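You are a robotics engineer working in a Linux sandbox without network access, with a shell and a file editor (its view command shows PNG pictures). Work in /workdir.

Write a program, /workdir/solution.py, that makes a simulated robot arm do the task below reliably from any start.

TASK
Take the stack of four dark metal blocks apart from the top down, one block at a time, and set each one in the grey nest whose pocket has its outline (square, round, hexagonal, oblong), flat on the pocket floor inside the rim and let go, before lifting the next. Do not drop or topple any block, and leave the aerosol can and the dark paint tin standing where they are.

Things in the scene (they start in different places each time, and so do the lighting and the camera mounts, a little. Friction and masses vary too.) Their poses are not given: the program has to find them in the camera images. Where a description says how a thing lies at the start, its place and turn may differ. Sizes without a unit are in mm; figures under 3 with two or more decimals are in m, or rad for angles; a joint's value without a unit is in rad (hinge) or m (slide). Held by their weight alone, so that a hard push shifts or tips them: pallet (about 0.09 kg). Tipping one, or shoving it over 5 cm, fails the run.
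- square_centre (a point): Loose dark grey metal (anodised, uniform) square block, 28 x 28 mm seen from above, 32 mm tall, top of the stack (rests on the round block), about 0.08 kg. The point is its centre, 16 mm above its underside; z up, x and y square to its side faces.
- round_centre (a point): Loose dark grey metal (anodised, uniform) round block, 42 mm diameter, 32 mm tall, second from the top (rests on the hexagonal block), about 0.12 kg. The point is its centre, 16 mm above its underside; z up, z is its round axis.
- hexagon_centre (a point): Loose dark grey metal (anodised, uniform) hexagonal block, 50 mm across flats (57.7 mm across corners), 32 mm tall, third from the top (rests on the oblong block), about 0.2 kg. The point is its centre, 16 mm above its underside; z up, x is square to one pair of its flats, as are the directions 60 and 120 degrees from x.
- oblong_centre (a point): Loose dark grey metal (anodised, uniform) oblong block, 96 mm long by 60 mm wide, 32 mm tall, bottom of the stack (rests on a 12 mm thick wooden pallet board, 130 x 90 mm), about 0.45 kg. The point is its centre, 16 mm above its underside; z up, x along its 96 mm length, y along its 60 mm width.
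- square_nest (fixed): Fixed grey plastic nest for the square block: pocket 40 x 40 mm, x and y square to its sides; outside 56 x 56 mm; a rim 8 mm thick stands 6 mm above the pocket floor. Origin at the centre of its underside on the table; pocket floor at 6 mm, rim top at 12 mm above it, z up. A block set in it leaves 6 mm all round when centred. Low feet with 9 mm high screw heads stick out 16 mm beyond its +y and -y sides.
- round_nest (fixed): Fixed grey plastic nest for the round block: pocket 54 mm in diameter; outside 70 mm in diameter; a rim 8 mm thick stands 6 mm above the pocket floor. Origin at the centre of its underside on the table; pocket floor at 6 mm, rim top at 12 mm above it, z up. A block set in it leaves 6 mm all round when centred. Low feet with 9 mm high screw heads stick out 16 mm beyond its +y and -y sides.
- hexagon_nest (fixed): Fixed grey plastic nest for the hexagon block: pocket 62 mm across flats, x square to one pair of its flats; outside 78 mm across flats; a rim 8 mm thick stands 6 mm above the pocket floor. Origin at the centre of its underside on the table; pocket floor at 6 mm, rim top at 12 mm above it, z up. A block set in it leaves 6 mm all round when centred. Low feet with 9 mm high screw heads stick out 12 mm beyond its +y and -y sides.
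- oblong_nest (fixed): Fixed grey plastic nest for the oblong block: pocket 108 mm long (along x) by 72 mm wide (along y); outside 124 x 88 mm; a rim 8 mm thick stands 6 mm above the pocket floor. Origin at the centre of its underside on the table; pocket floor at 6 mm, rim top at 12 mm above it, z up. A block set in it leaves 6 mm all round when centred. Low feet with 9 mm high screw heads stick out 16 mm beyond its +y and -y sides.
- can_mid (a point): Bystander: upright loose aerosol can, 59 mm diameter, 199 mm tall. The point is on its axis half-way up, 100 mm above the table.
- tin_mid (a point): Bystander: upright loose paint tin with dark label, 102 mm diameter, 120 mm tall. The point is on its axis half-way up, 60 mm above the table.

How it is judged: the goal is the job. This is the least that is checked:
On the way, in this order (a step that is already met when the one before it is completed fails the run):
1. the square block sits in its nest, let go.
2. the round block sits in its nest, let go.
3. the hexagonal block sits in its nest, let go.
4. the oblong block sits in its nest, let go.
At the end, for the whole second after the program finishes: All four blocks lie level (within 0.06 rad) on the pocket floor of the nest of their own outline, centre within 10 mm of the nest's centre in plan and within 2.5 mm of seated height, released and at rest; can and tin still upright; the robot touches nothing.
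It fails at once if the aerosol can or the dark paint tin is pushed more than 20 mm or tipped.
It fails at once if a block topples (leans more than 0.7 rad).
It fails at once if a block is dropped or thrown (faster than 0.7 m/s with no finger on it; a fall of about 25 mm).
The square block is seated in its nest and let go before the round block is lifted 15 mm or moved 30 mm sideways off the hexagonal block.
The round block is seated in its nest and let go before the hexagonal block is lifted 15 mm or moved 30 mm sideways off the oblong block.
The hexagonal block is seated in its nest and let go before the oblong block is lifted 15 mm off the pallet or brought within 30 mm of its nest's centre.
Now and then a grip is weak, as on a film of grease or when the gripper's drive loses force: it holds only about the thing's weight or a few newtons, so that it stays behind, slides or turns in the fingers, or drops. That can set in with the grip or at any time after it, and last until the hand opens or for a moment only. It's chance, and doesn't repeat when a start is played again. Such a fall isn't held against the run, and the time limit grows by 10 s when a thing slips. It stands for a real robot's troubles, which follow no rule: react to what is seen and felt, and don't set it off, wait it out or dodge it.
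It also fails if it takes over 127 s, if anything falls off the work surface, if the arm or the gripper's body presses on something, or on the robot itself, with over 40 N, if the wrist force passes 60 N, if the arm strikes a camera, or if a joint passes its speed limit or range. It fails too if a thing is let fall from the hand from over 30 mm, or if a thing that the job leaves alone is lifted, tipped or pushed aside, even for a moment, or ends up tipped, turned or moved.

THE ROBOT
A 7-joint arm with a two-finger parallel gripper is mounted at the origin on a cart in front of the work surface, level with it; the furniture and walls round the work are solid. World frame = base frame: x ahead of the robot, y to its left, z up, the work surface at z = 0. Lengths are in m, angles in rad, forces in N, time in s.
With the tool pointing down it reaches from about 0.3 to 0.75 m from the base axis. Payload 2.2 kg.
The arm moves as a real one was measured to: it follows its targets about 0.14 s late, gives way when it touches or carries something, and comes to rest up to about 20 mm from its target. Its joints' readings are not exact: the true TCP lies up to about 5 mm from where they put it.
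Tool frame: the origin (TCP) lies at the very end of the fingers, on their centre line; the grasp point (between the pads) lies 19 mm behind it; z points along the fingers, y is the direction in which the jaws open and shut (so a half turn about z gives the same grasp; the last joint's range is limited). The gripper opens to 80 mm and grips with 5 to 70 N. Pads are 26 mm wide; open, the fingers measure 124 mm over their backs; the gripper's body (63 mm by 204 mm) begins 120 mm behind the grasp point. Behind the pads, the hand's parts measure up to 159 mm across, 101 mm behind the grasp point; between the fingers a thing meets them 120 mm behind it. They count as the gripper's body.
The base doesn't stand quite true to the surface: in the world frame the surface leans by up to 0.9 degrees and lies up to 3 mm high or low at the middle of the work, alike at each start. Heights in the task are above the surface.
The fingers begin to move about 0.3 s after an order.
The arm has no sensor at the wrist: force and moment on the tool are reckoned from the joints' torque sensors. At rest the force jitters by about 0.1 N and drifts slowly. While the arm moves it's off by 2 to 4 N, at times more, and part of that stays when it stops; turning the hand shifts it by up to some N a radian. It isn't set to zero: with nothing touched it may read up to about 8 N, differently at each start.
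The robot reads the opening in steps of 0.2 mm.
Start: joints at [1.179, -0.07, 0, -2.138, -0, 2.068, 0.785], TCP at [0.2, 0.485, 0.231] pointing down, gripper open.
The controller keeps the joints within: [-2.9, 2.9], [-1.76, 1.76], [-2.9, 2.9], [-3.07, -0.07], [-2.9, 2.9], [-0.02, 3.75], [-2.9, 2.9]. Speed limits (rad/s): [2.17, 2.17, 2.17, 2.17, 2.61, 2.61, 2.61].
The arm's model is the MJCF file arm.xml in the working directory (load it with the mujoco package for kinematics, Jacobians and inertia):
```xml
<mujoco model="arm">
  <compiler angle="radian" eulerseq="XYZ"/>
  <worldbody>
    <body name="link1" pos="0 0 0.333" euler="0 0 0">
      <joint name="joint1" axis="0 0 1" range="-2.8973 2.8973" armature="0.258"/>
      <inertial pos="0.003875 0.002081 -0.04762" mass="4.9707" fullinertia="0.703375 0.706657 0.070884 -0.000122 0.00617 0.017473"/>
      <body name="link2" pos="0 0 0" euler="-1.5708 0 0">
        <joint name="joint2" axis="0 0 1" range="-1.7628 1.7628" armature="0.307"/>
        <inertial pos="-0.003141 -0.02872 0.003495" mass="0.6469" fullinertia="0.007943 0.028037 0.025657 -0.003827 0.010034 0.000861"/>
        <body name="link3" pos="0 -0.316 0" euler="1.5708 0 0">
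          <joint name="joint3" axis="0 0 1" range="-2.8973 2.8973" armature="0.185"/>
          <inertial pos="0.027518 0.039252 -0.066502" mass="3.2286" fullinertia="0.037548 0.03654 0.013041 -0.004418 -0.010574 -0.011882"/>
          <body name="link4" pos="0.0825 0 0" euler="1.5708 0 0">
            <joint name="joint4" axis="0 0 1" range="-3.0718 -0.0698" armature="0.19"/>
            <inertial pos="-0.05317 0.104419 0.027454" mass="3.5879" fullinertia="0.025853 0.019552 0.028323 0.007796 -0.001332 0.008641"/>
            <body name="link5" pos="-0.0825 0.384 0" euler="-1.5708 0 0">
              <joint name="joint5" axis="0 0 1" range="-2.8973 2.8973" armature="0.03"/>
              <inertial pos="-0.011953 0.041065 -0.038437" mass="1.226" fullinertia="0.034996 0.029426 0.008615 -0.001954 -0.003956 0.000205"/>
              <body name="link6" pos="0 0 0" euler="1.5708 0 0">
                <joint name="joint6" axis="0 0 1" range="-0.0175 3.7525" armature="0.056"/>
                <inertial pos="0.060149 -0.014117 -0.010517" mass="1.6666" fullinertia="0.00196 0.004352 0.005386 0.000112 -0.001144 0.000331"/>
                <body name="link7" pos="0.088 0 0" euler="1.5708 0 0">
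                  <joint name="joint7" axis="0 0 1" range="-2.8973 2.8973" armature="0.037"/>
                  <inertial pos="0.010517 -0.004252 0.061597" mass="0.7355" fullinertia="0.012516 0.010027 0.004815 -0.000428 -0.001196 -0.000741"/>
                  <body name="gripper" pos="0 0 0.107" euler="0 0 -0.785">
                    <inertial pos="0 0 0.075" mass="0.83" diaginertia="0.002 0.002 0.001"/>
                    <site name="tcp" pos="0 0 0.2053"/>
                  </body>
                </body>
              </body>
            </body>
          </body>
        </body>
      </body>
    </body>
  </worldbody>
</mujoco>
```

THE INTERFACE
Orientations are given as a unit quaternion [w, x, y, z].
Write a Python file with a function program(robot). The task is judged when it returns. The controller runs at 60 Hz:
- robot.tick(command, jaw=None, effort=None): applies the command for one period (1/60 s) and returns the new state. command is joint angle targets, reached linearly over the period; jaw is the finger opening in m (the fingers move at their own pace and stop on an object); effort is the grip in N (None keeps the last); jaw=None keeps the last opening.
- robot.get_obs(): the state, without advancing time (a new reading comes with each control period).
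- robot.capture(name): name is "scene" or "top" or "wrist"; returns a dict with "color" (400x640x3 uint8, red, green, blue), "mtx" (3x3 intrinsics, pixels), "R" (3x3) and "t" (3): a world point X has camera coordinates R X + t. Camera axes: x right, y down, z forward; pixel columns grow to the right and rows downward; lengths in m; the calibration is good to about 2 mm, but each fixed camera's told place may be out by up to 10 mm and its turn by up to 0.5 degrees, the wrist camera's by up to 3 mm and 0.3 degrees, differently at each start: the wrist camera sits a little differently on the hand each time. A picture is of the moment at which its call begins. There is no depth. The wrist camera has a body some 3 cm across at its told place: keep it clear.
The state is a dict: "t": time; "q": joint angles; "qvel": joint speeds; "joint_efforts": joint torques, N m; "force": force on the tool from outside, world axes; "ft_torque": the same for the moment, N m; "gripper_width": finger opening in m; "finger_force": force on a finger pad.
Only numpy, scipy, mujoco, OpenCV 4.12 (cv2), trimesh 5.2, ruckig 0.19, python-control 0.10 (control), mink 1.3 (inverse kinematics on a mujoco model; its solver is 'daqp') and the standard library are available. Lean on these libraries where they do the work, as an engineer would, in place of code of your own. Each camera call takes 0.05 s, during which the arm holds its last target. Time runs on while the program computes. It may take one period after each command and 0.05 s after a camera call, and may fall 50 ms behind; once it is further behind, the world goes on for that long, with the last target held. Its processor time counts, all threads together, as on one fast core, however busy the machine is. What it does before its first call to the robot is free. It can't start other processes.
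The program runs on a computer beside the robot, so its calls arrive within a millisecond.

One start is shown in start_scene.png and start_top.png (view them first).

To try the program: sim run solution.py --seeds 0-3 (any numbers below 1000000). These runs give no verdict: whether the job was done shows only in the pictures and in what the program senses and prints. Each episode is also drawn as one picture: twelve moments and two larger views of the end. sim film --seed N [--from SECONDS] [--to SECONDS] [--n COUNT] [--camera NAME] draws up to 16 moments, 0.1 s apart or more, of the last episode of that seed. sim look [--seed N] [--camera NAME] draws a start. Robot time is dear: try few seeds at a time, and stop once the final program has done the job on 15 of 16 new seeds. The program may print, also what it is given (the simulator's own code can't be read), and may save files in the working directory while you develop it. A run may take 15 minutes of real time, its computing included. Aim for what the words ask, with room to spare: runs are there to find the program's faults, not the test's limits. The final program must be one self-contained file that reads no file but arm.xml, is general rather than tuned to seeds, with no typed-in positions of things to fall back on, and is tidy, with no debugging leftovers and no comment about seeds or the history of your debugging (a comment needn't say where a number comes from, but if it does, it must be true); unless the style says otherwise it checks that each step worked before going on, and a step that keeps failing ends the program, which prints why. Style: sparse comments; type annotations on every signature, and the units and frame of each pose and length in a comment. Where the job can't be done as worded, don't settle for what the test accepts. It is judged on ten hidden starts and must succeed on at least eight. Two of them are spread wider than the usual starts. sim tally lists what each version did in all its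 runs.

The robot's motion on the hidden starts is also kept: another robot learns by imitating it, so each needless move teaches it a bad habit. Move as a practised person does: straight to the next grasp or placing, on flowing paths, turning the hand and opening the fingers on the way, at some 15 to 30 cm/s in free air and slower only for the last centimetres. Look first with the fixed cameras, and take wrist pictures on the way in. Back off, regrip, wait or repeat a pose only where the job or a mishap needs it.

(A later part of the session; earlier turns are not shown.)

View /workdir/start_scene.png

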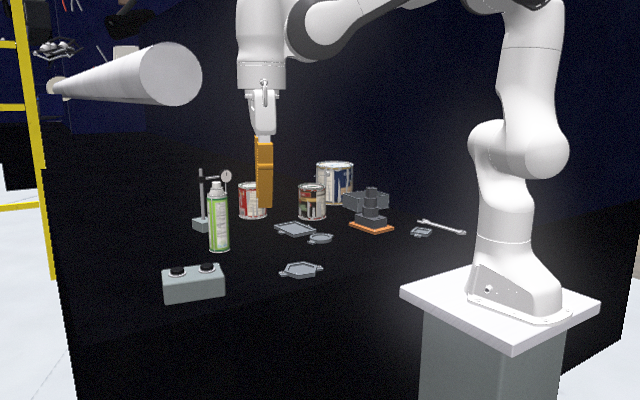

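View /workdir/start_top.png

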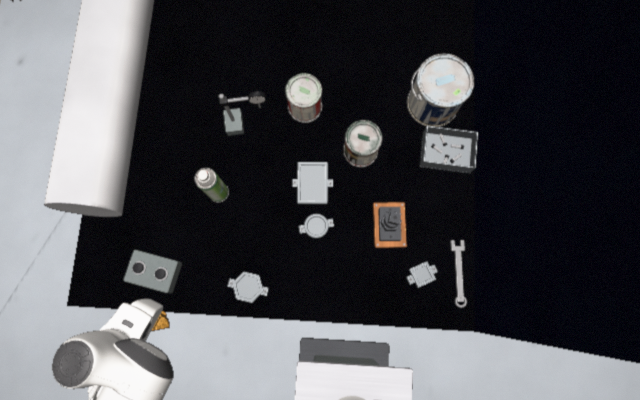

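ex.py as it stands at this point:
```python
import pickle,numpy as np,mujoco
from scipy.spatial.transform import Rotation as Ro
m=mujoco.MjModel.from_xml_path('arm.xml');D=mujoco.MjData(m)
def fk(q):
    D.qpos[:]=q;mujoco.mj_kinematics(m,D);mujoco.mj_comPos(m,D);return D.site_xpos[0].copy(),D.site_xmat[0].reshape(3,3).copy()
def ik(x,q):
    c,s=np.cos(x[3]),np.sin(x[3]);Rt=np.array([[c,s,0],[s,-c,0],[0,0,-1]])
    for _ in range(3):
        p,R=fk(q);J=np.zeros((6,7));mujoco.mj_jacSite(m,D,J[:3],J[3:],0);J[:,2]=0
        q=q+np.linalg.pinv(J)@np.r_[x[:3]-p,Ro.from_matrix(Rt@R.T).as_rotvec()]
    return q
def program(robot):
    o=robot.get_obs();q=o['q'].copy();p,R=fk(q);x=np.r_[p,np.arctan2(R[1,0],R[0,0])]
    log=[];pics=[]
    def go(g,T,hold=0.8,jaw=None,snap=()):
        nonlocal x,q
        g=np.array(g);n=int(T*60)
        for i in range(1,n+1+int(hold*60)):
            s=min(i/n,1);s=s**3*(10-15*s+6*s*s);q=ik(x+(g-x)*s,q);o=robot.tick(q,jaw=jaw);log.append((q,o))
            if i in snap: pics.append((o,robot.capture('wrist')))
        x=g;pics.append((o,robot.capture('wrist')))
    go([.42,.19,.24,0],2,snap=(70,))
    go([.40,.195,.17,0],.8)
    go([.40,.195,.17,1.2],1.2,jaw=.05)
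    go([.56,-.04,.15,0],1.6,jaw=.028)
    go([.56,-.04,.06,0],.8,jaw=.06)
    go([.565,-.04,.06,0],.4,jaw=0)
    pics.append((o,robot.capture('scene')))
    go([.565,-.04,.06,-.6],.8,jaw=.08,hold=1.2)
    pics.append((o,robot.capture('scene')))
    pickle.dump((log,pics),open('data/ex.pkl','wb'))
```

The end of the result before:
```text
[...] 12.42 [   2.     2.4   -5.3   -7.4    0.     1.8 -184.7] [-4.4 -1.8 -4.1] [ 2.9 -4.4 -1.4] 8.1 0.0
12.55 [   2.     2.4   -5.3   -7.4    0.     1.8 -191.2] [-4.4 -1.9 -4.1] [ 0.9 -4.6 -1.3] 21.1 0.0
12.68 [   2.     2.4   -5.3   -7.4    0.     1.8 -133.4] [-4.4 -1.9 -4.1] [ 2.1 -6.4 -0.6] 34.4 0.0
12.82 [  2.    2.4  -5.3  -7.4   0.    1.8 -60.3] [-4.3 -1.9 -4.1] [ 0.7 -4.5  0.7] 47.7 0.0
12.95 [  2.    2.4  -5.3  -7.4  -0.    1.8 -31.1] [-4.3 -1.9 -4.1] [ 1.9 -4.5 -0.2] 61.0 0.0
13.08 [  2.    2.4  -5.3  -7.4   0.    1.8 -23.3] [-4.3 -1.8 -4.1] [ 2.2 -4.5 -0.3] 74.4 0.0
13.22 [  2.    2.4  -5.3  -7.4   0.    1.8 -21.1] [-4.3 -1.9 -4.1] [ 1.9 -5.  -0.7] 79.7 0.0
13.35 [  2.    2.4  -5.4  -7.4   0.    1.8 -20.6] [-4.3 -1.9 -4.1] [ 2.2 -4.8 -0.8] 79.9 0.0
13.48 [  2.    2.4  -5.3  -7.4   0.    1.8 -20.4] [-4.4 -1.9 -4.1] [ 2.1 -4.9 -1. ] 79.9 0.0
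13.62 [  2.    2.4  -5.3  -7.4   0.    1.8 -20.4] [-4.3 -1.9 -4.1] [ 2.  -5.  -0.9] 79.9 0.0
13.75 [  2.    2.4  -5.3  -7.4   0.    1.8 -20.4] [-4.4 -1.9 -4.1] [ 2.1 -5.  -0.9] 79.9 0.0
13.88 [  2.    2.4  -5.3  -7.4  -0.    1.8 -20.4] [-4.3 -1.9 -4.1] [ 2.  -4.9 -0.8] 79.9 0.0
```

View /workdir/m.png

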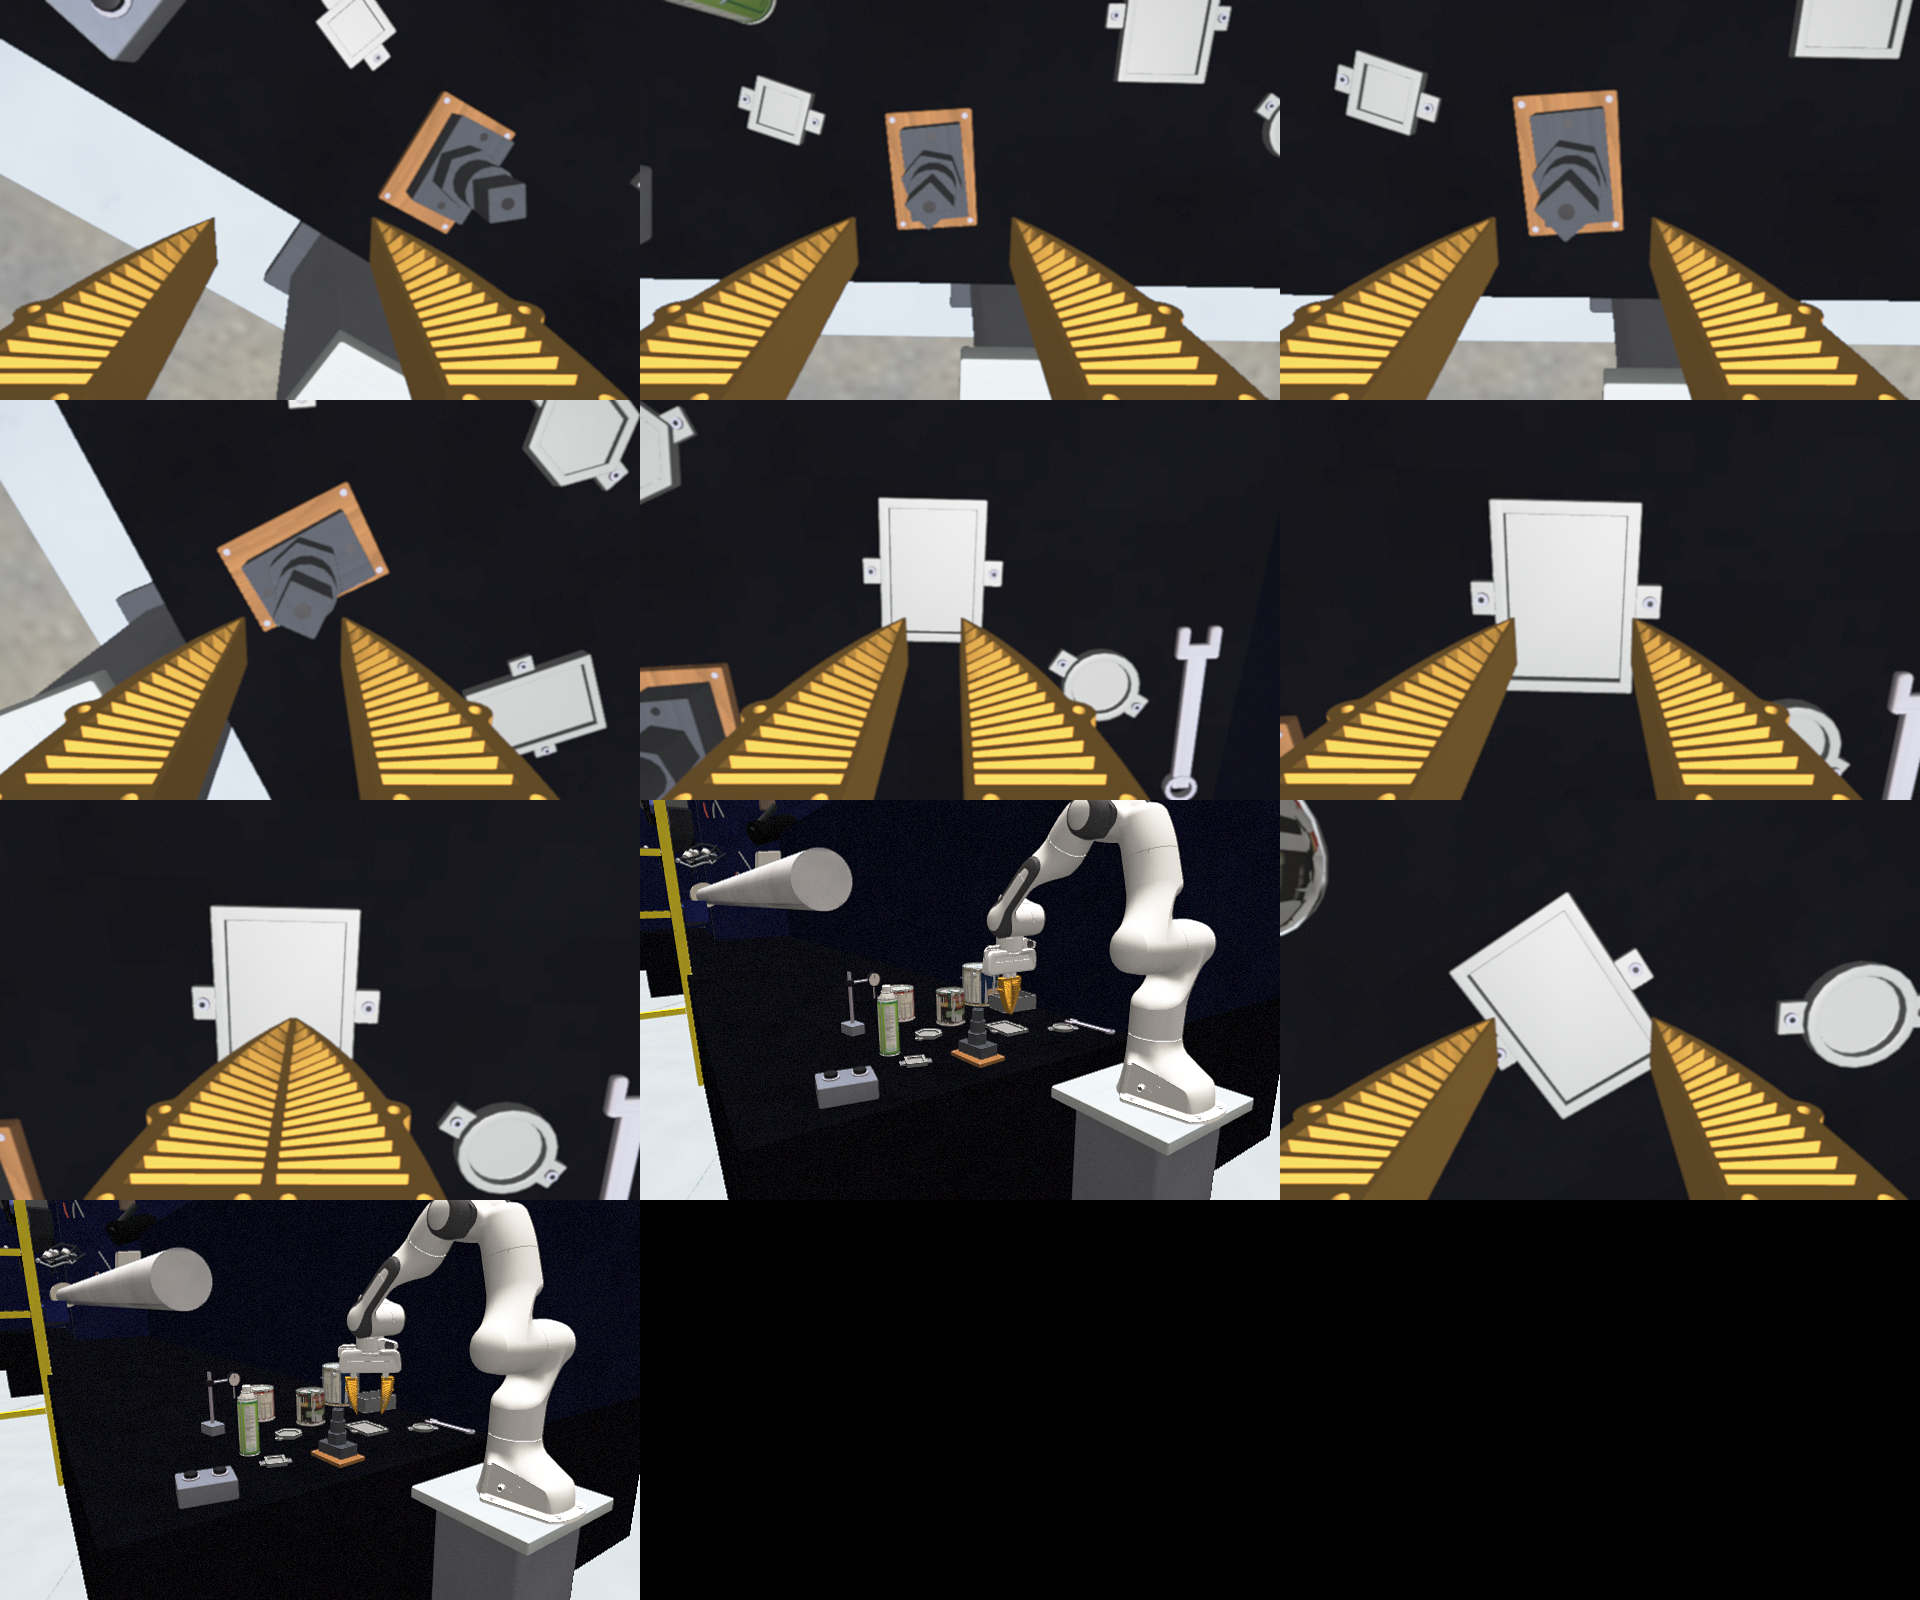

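```bash
cd /workdir; cat > v3.py <<'E'
import pickle,cv2,numpy as np
from ex import *
np.set_printoptions(precision=2,suppress=True,linewidth=200)
log,pics=pickle.load(open('data/ex.pkl','rb'))
z=lambda i,x,y:cv2.resize(pics[i][1]['color'][y:y+200,x:x+220,::-1],None,fx=4,fy=4,interpolation=cv2.INTER_CUBIC)
cv2.imwrite('m.png',np.vstack([np.hstack([z(0,340,70),z(2,185,80)]),np.hstack([z(3,190,75),z(8,420,120)])]))
for o,c in pics[:7]:
    p,R=fk(o['q']);print(R.T@(-c['R'].T@c['t']-p)*1e3,(R.T@c['R'].T).ravel()*1000)
A=[];b=[]
for k in range(2,len(log)-1):
    qc,o=log[k];q=o['q'];v=o['qvel'];D.qpos[:]=q;D.qvel[:]=v;mujoco.mj_forward(m,D)
    J=np.zeros((6,7));mujoco.mj_jacBody(m,D,J[:3],J[3:],m.body('gripper').id)
    K=np.diag([40,30,50,25,35,25,10])+J.T@np.diag([750]*3+[15]*3)@J
    B=np.diag([4,6,5,5,3,2,1])+J.T@np.diag([37]*3+[2]*3)@J
    M=np.zeros(7);a=(log[k+1][1]['qvel']-log[k-1][1]['qvel'])/(log[k+1][1]['t']-log[k-1][1]['t']);mujoco.mj_mulM(m,D,M,a)
    if k%12==0: print('%.2f'%o['t'],v,K@(log[k-1][0]-q)-B@v-M,o['joint_efforts']-D.qfrc_bias-M)
E
python v3.py
```

View /workdir/m.png

```text
[  80.74   11.06 -186.15] [  -0.49 -961.74 -273.95 1000.     -0.51    0.02   -0.16 -273.95  961.74]
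[  80.74   11.07 -186.14] [  -0.51 -961.74 -273.96 1000.     -0.53    0.     -0.15 -273.96  961.74]
[  80.74   11.07 -186.15] [  -0.5  -961.75 -273.95 1000.     -0.52    0.     -0.14 -273.95  961.75]
[  80.74   11.08 -186.15] [  -0.54 -961.75 -273.95 1000.     -0.55   -0.03   -0.13 -273.95  961.75]
[  80.74   11.06 -186.16] [  -0.5  -961.75 -273.93 1000.     -0.52    0.01   -0.15 -273.93  961.75]
[  80.74   11.07 -186.14] [  -0.5  -961.74 -273.96 1000.     -0.52    0.01   -0.15 -273.96  961.74]
[  80.74   11.06 -186.15] [  -0.47 -961.75 -273.94 1000.     -0.5     0.01   -0.15 -273.94  961.75]
0.22 [-0.   -0.   -0.   -0.01  0.   -0.    0.  ] [-0.9  -0.52 -0.79 -0.1  -0.03  0.01  0.19] [-0.5  -0.6  -0.44  1.34  0.43  0.96  0.51]
0.42 [-0.12 -0.   -0.01 -0.04 -0.   -0.    0.09] [-3.13 -3.48 -2.87 -0.29 -0.18 -0.15  0.49] [-0.25 -2.34 -0.19  0.42  0.38  0.25  0.49]
0.62 [-0.32 -0.14 -0.02 -0.18 -0.   -0.    0.24] [-5.24 -4.95 -4.73 -0.54 -0.44 -0.42  0.5 ] [-0.78 -3.18 -0.73  1.82  0.25  1.18  0.74]
0.82 [-0.53 -0.31 -0.02 -0.3  -0.    0.    0.33] [-6.96 -5.27 -6.19 -1.02 -0.66 -0.75  0.51] [-0.38 -2.7  -0.3   1.39  0.43  1.06  0.84]
1.02 [-0.69 -0.32 -0.01 -0.3  -0.    0.    0.35] [-7.63 -4.99 -6.66 -1.02 -0.76 -0.82  0.51] [ 0.29 -2.52  0.3   0.53  0.58  0.17  0.57]
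1.27 [-0.6  -0.15 -0.01 -0.13 -0.    0.    0.16] [-4.92 -4.14 -4.01 -0.35 -0.31 -0.49  0.53] [-0.17 -2.94 -0.16  0.69  0.46 -0.06  0.37]
1.47 [-0.55 -0.01  0.   -0.    0.    0.    0.3 ] [-5.96 -3.92 -4.79  0.36 -0.59 -0.27  0.49] [ 0.57 -2.53  0.94  0.69  1.03  0.31  0.73]
1.67 [-0.47 -0.    0.    0.    0.    0.    0.18] [-4.23 -2.56 -3.22  1.92 -0.31  0.16  0.48] [ 0.9  -1.45  1.11  1.19  1.24 -0.29  0.33]
1.87 [-0.21  0.   -0.    0.   -0.    0.    0.12] [-1.68 -2.29 -0.68  2.89  0.01  0.43  0.47] [ 1.12 -1.35  1.55  1.58  1.37 -0.45  0.19]
2.07 [-0.02  0.    0.    0.01  0.   -0.    0.06] [-0.46 -2.01  0.62  2.77  0.14  0.4   0.47] [ 0.94 -1.43  1.65  1.96  1.47 -0.24  0.29]
2.27 [-0.    0.   -0.   -0.   -0.   -0.    0.01] [ 0.13 -2.1   1.09  2.84  0.16  0.41  0.46] [ 1.06 -1.77  1.72  2.52  1.37  0.07  0.4 ]
2.47 [ 0. -0. -0.  0.  0.  0.  0.] [ 0.02 -1.99  0.97  2.77  0.16  0.39  0.46] [ 1.04 -1.56  1.69  2.33  1.37  0.03  0.39]
2.67 [0. 0. 0. 0. 0. 0. 0.] [ 0.12 -2.03  1.07  2.76  0.15  0.39  0.46] [ 1.19 -1.57  1.84  2.31  1.41  0.03  0.4 ]
2.92 [ 0. -0.  0.  0.  0. -0. -0.] [ 0.12 -2.03  1.05  2.75  0.16  0.4   0.46] [ 1.18 -1.6   1.82  2.35  1.39  0.05  0.41]
3.12 [-0.   -0.   -0.   -0.   -0.    0.    0.01] [ 0.68  0.29  1.53 -0.31  0.21  0.29  0.46] [ 1.43 -0.56  1.98  0.82  1.42  0.23  0.4 ]
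3.32 [-0.    0.03  0.03 -0.25  0.    0.29  0.04] [ 2.09  3.28  2.17 -3.89  0.36 -0.04  0.47] [ 2.86  0.48  2.63 -0.07  1.67  0.56  0.54]
3.52 [ 0.05  0.11  0.01 -0.34  0.    0.42  0.06] [ 2.44  2.91  2.29 -3.57  0.29  0.03  0.46] [ 3.56  0.37  3.04 -0.41  1.77  0.    0.25]
3.72 [ 0.03  0.06  0.   -0.11  0.    0.14  0.02] [ 1.91  0.42  1.74 -0.45  0.19  0.58  0.46] [ 3.66  1.5   3.19 -1.49  1.35 -0.09  0.27]
3.92 [ 0.   -0.    0.    0.    0.    0.01 -0.  ] [ 1.59 -1.16  1.44  0.82  0.22  0.67  0.46] [ 3.5  -0.31  2.93  0.35  1.94  0.59  0.6 ]
4.12 [-0. -0.  0.  0.  0.  0. -0.] [ 1.58 -1.24  1.44  0.94  0.22  0.69  0.46] [ 3.43 -0.36  2.88  0.57  1.93  0.73  0.67]
4.32 [-0. -0. -0.  0. -0. -0.  0.] [ 1.59 -1.11  1.47  0.82  0.22  0.67  0.45] [ 3.42 -0.31  2.88  0.54  1.97  0.74  0.68]
4.57 [-0.  0.  0.  0. -0.  0.  0.] [ 1.61 -1.16  1.48  0.84  0.23  0.67  0.46] [ 3.47 -0.29  2.94  0.48  1.96  0.71  0.68]
4.77 [ 0.01 -0.    0.    0.    0.    0.   -0.03] [ 1.85 -1.11  1.72  0.84 -0.12  0.67 -0.39] [ 3.73 -0.32  3.19  0.54  1.71  0.71 -0.08]
4.97 [ 0.    0.    0.    0.   -0.    0.   -0.94] [ 1.71 -1.18  1.59  0.88 -0.06  0.66 -0.44] [ 2.95 -0.02  2.56 -0.09  1.09  0.32 -0.21]
5.17 [-0.    0.    0.    0.   -0.    0.   -1.65] [ 1.35 -1.14  1.24  0.84  0.05  0.66 -0.46] [ 2.54  0.34  2.17 -0.55  1.33  0.22  0.01]
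5.37 [ 0.   -0.    0.   -0.   -0.    0.   -1.71] [ 1.25 -1.15  1.17  0.84  0.12  0.64 -0.41] [ 2.29 -0.15  1.87 -0.13  1.86  0.11  0.32]
5.57 [-0.   0.  -0.   0.  -0.   0.  -1.1] [ 1.28 -1.14  1.17  0.79  0.1   0.62 -0.35] [ 2.17 -0.8   1.69  0.9   2.29  0.5   0.67]
5.77 [ 0.    0.   -0.   -0.   -0.   -0.   -0.31] [ 1.52 -1.17  1.42  0.81  0.    0.62 -0.3 ] [ 2.49 -0.62  2.    0.76  2.28  0.64  0.78]
5.97 [ 0.   -0.    0.    0.    0.   -0.   -0.04] [ 1.58 -1.11  1.47  0.76 -0.07  0.6  -0.31] [ 2.37 -0.49  1.93  0.7   1.92  0.79  0.65]
6.17 [-0.   -0.   -0.   -0.   -0.   -0.   -0.01] [ 1.57 -1.03  1.48  0.77 -0.08  0.61 -0.32] [ 2.35 -0.37  1.92  0.64  1.92  0.72  0.64]
6.37 [ 0.  0. -0. -0.  0. -0. -0.] [ 1.65 -1.26  1.53  0.84 -0.08  0.63 -0.32] [ 2.43 -0.6   1.98  0.7   1.91  0.74  0.64]
6.62 [-0. -0. -0. -0.  0. -0. -0.] [ 1.57 -1.14  1.46  0.8  -0.08  0.61 -0.32] [ 2.35 -0.48  1.92  0.63  1.88  0.7   0.63]
6.82 [-0.    0.   -0.   -0.   -0.    0.01 -0.  ] [-0.6  -0.99 -0.28  0.9   0.01  0.64  0.06] [ 1.07 -0.38  1.01  0.71  2.05  0.74  0.99]
7.02 [-0.21 -0.   -0.   -0.   -0.    0.03  0.2 ] [-4.09  0.34 -3.49  1.26 -0.08  0.74  0.51] [-0.16 -0.39 -0.04  2.22  0.88  0.91  0.76]
7.22 [-0.51  0.1  -0.01  0.06 -0.    0.07  0.45] [-6.65  0.84 -5.85  2.65 -0.29  1.07  0.53] [-0.02  0.04 -0.06  2.5   0.81  1.04  0.78]
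7.42 [-0.64  0.31 -0.01  0.28  0.    0.04  0.66] [-7.7   1.12 -6.82  3.69 -0.33  1.42  0.54] [-0.28  0.13 -0.26  1.94  0.16  0.57  0.4 ]
7.62 [-0.59  0.46 -0.    0.46  0.    0.    0.76] [-7.33  1.39 -6.51  4.05 -0.28  1.5   0.53] [0.27 0.04 0.29 1.64 0.91 0.25 0.69]
7.82 [-0.41  0.47 -0.    0.48 -0.    0.    0.65] [-5.2   0.91 -4.49  4.06 -0.13  1.05  0.5 ] [ 0.2  -0.45  0.38  1.68  0.7  -0.52  0.41]
8.02 [-0.2   0.32  0.    0.33  0.   -0.    0.38] [-2.44 -0.03 -1.85  3.4   0.05  0.34  0.48] [ 0.6   1.02  0.96 -0.22  0.44 -1.51  0.18]
8.22 [-0.02  0.1  -0.    0.11 -0.   -0.01  0.12] [-0.63 -0.86 -0.08  2.86  0.18 -0.07  0.46] [ 0.6   0.56  1.16  0.89  0.87 -0.83  0.54]
8.42 [ 0.   -0.    0.    0.01  0.   -0.01  0.02] [ 0.12 -1.7   0.48  2.6   0.2  -0.15  0.47] [ 1.55 -0.14  1.99  0.38  0.89 -1.32  0.38]
8.62 [ 0.  0. -0. -0. -0. -0.  0.] [ 0.02 -1.51  0.42  2.48  0.21 -0.15  0.46] [ 1.34  0.04  1.81  0.27  0.84 -1.39  0.34]
8.82 [-0. -0. -0.  0.  0. -0.  0.] [ 0.16 -1.66  0.55  2.58  0.2  -0.14  0.46] [ 1.49 -0.1   1.93  0.38  0.86 -1.35  0.36]
9.07 [ 0. -0.  0. -0. -0. -0. -0.] [ 0.23 -1.48  0.6   2.46  0.21 -0.15  0.46] [ 1.61  0.1   2.06  0.22  0.86 -1.38  0.35]
9.27 [-0.    0.02 -0.   -0.   -0.    0.   -0.  ] [ 0.3   1.02  0.66  0.01  0.21 -0.05  0.46] [ 1.64  1.    2.06 -1.03  0.73 -1.1   0.3 ]
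9.47 [ 0.    0.22  0.   -0.08  0.    0.3  -0.  ] [ 0.29  5.6   0.66 -4.29  0.24 -0.05  0.46] [ 2.45  1.51  2.91 -2.26  1.16 -0.61  0.45]
9.67 [-0.    0.39 -0.   -0.1  -0.    0.45  0.  ] [ 0.27  4.85  0.64 -3.8   0.2   0.04  0.46] [ 2.07  1.71  2.57 -2.78  0.66 -0.99  0.18]
9.87 [-0.    0.2  -0.    0.   -0.    0.17  0.  ] [ 0.11 -0.16  0.52  0.49  0.19  0.65  0.46] [ 1.9   1.83  2.49 -1.87  0.69 -0.57  0.36]
10.07 [ 0.    0.   -0.    0.    0.    0.02 -0.  ] [ 0.33 -3.52  0.7   2.18  0.21  0.79  0.46] [ 2.51 -0.42  3.16 -1.5   0.82 -1.17  0.21]
10.27 [ 0.  0.  0.  0. -0.  0.  0.] [ 0.26 -3.61  0.62  2.19  0.22  0.8   0.47] [ 2.39 -0.8   3.06 -1.32  0.84 -1.2   0.19]
10.47 [ 0.  0. -0. -0.  0. -0.  0.] [ 0.37 -3.51  0.71  2.06  0.2   0.78  0.46] [ 2.47 -0.67  3.13 -1.5   0.82 -1.25  0.16]
10.72 [-0. -0. -0.  0.  0.  0. -0.] [ 0.27 -3.5   0.65  2.1   0.22  0.78  0.46] [ 2.4  -0.69  3.08 -1.43  0.83 -1.26  0.18]
10.92 [-0.   -0.   -0.    0.01  0.    0.    0.  ] [ 0.3  -3.19  0.67  2.65  0.2   0.82  0.45] [ 2.38 -0.33  3.07 -1.16  0.85 -1.22  0.22]
11.12 [-0.    0.    0.    0.02  0.   -0.    0.  ] [ 0.35 -2.25  0.73  2.42  0.21  0.62  0.46] [ 2.34 -0.56  3.1  -0.57  1.05 -1.35  0.25]
11.32 [-0.  0.  0.  0. -0. -0. -0.] [ 0.48 -2.34  0.82  2.37  0.22  0.58  0.46] [ 2.55 -0.83  3.3  -0.52  1.08 -1.47  0.22]
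11.52 [ 0.  0. -0.  0. -0.  0. -0.] [ 0.49 -2.06  0.84  2.18  0.21  0.54  0.46] [ 2.59 -0.61  3.33 -0.69  1.07 -1.52  0.22]
11.72 [ 0.  0. -0.  0.  0. -0.  0.] [ 0.41 -2.26  0.77  2.28  0.21  0.57  0.46] [ 2.49 -0.74  3.23 -0.62  1.04 -1.5   0.2 ]
12.02 [ 0. -0. -0.  0. -0. -0. -0.] [ 0.45 -2.1   0.81  2.21  0.22  0.56  0.47] [ 2.52 -0.65  3.26 -0.61  1.06 -1.48  0.22]
12.22 [ 0.  -0.  -0.  -0.   0.   0.   0.3] [ 0.45 -2.11  0.8   2.21  0.25  0.56  0.53] [ 2.3  -0.36  2.95 -1.02  0.71 -1.67 -0.03]
12.42 [-0.   0.  -0.   0.   0.  -0.   1.1] [ 0.6  -2.12  0.94  2.23  0.14  0.56  0.57] [ 3.03 -0.55  3.76 -0.22  1.   -0.96  0.23]
12.62 [-0.   -0.    0.    0.    0.    0.    1.15] [ 0.59 -2.04  0.94  2.2   0.03  0.54  0.52] [ 3.8   0.17  4.59 -0.28  0.96 -0.59  0.26]
12.82 [ 0.   -0.   -0.    0.   -0.   -0.    0.39] [ 0.57 -2.    0.94  2.17  0.1   0.54  0.46] [ 3.13 -0.24  3.82  0.46  0.87 -0.11  0.32]
13.02 [ 0.    0.   -0.    0.    0.   -0.    0.05] [ 0.45 -2.1   0.81  2.21  0.2   0.56  0.46] [ 3.19 -0.32  3.91 -0.04  0.83 -0.59  0.02]
13.22 [ 0.    0.   -0.   -0.    0.   -0.    0.01] [ 0.37 -2.11  0.75  2.26  0.21  0.57  0.46] [ 3.26 -0.52  4.04  0.12  0.94 -0.57  0.01]
13.42 [ 0.  0.  0.  0.  0. -0.  0.] [ 0.44 -2.07  0.79  2.2   0.21  0.56  0.46] [ 3.45 -0.52  4.22  0.09  0.98 -0.59  0.01]
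13.62 [ 0. -0.  0. -0. -0.  0.  0.] [ 0.43 -2.07  0.78  2.18  0.21  0.55  0.46] [ 3.42 -0.59  4.2   0.11  0.99 -0.59  0.  ]
13.82 [ 0. -0.  0.  0. -0. -0. -0.] [ 0.36 -2.07  0.74  2.18  0.22  0.55  0.47] [ 3.38 -0.57  4.19  0.08  0.99 -0.6   0.01]
```

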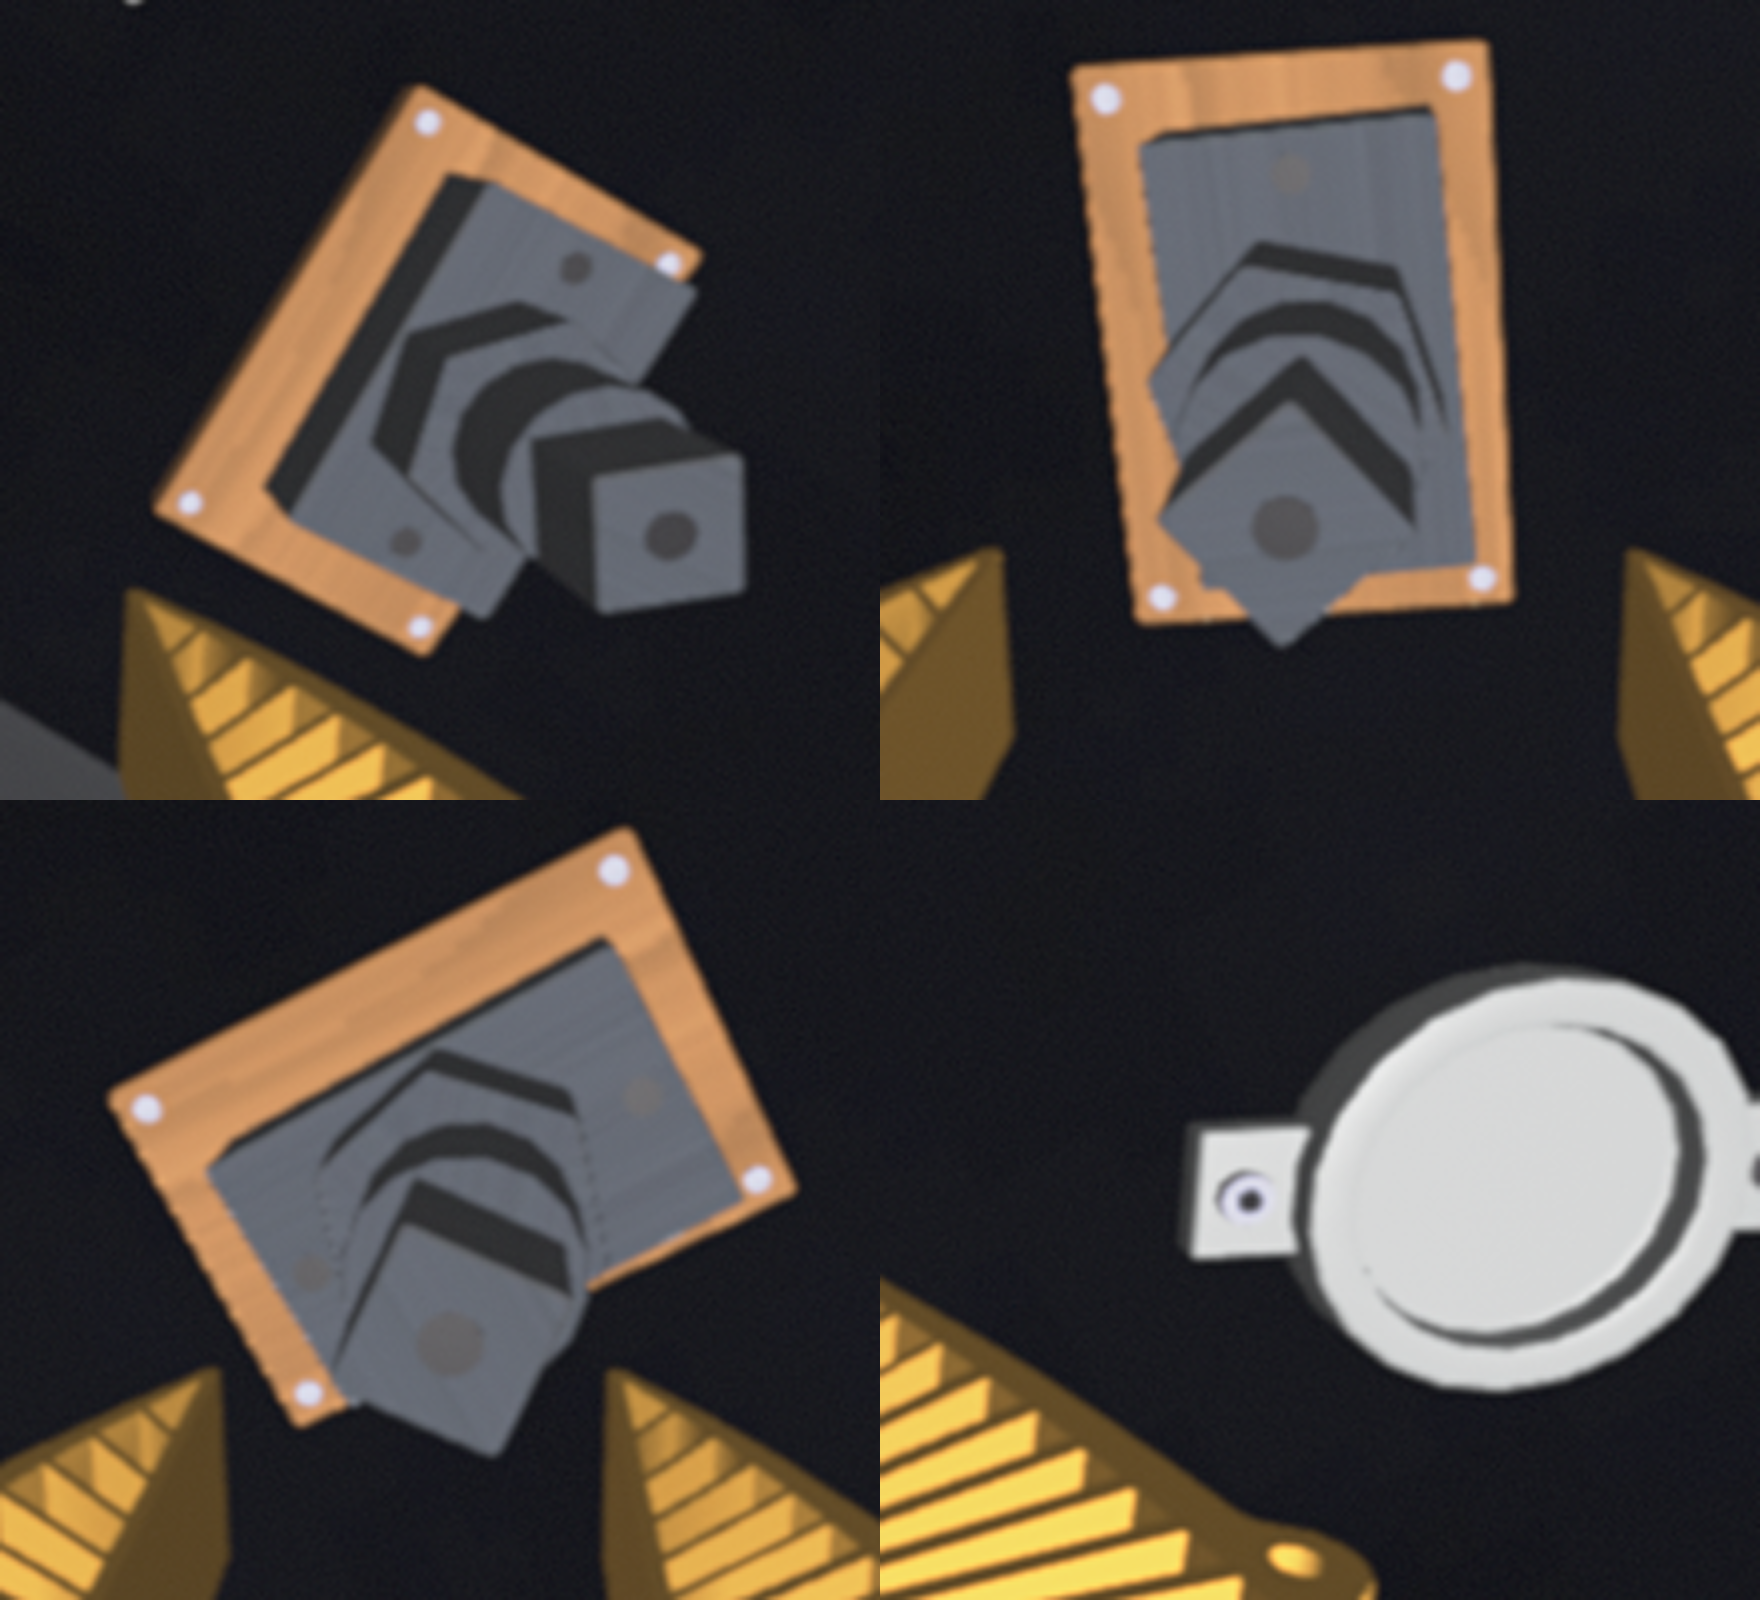

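```bash
cd /workdir; cat > idn.py <<'E'
import pickle,numpy as np,mujoco
from scipy.optimize import least_squares
np.set_printoptions(precision=3,suppress=True,linewidth=200)
class Plant:
    def __init__(s,P,q):
        s.m=mujoco.MjModel.from_xml_path('arm.xml');s.m.opt.gravity[:]=0;s.m.opt.timestep=1/480;s.d=mujoco.MjData(s.m);s.P=P
        s.m.dof_frictionloss[:]=np.abs(P[4:11]);s.m.dof_solimp[:,:2]=.999;s.m.dof_solref[:,0]=.005;s.d.qpos[:]=q;s.last=q.copy();s.J=np.zeros((6,7));s.load=0
        mujoco.mj_forward(s.m,s.d);s.b=s.m.body('gripper').id
    def tick(s,c):
        P=s.P;d=s.d;J=s.J;mujoco.mj_jacBody(s.m,d,J[:3],J[3:],s.b)
        K=np.diag([40,30,50,25,35,25,10])+J.T@np.diag([P[0]*100]*3+[P[1]*10]*3)@J
        B=np.diag([4,6,5,5,3,2,1])+J.T@np.diag([P[2]*10]*3+[P[3]]*3)@J
        for i in range(8):
            d.qfrc_applied[:]=K@(s.last+(c-s.last)*(i+1)/8-d.qpos)-B@d.qvel+P[11:18]-J[2]*s.load;mujoco.mj_step(s.m,d)
        s.last=c.copy();return d.qpos.copy()
if __name__=='__main__':
    log,_=pickle.load(open('data/ex.pkl','rb'))
    def res(P):
        p=Plant(P,log[0][0]);t=0;r=[]
        for c,o in log:
            for _ in range(round((o['t']-t)*60)-1):p.tick(p.last)
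            t=o['t'];r.append(p.tick(c)-o['q'])
        return np.ravel(r)*1e3
    P=np.r_[4,1.5,3.7,2,.6,1,.6,1,.5,.4,.4,np.ones(7)*.1]
    s=least_squares(res,P,diff_step=1e-2,max_nfev=15);print(s.x,s.fun.reshape(-1,7).std(0));np.save('P.npy',s.x)
E
time python idn.py; python - <<'E'
import mink,inspect
print(inspect.signature(mink.solve_ik),inspect.signature(mink.FrameTask),inspect.signature(mink.PostureTask))
E
```

```text
[ 2.497  0.821  3.08   1.505  0.836  1.069  0.42   0.803 -2.345  0.446  0.3   -0.002  0.855 -0.307 -0.406  0.268  0.001 -0.039] [2.342 1.559 2.561 1.999 0.053 3.133 3.302]
(configuration: mink.configuration.Configuration, tasks: Sequence[mink.tasks.task.BaseTask], dt: float, solver: str, damping: float = 1e-12, safety_break: bool = False, limits: Optional[Sequence[mink.limits.limit.Limit]] = None, constraints: Optional[Sequence[mink.tasks.task.Task]] = None, **kwargs) -> numpy.ndarray (frame_name: 'str | int', frame_type: 'str', position_cost: 'npt.ArrayLike', orientation_cost: 'npt.ArrayLike', gain: 'float' = 1.0, lm_damping: 'float' = 0.0) (model: 'mujoco.MjModel', cost: 'npt.ArrayLike', gain: 'float' = 1.0, lm_damping: 'float' = 0.0)

real	0m14.123s
user	0m16.860s
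sys	0m0.056s
```

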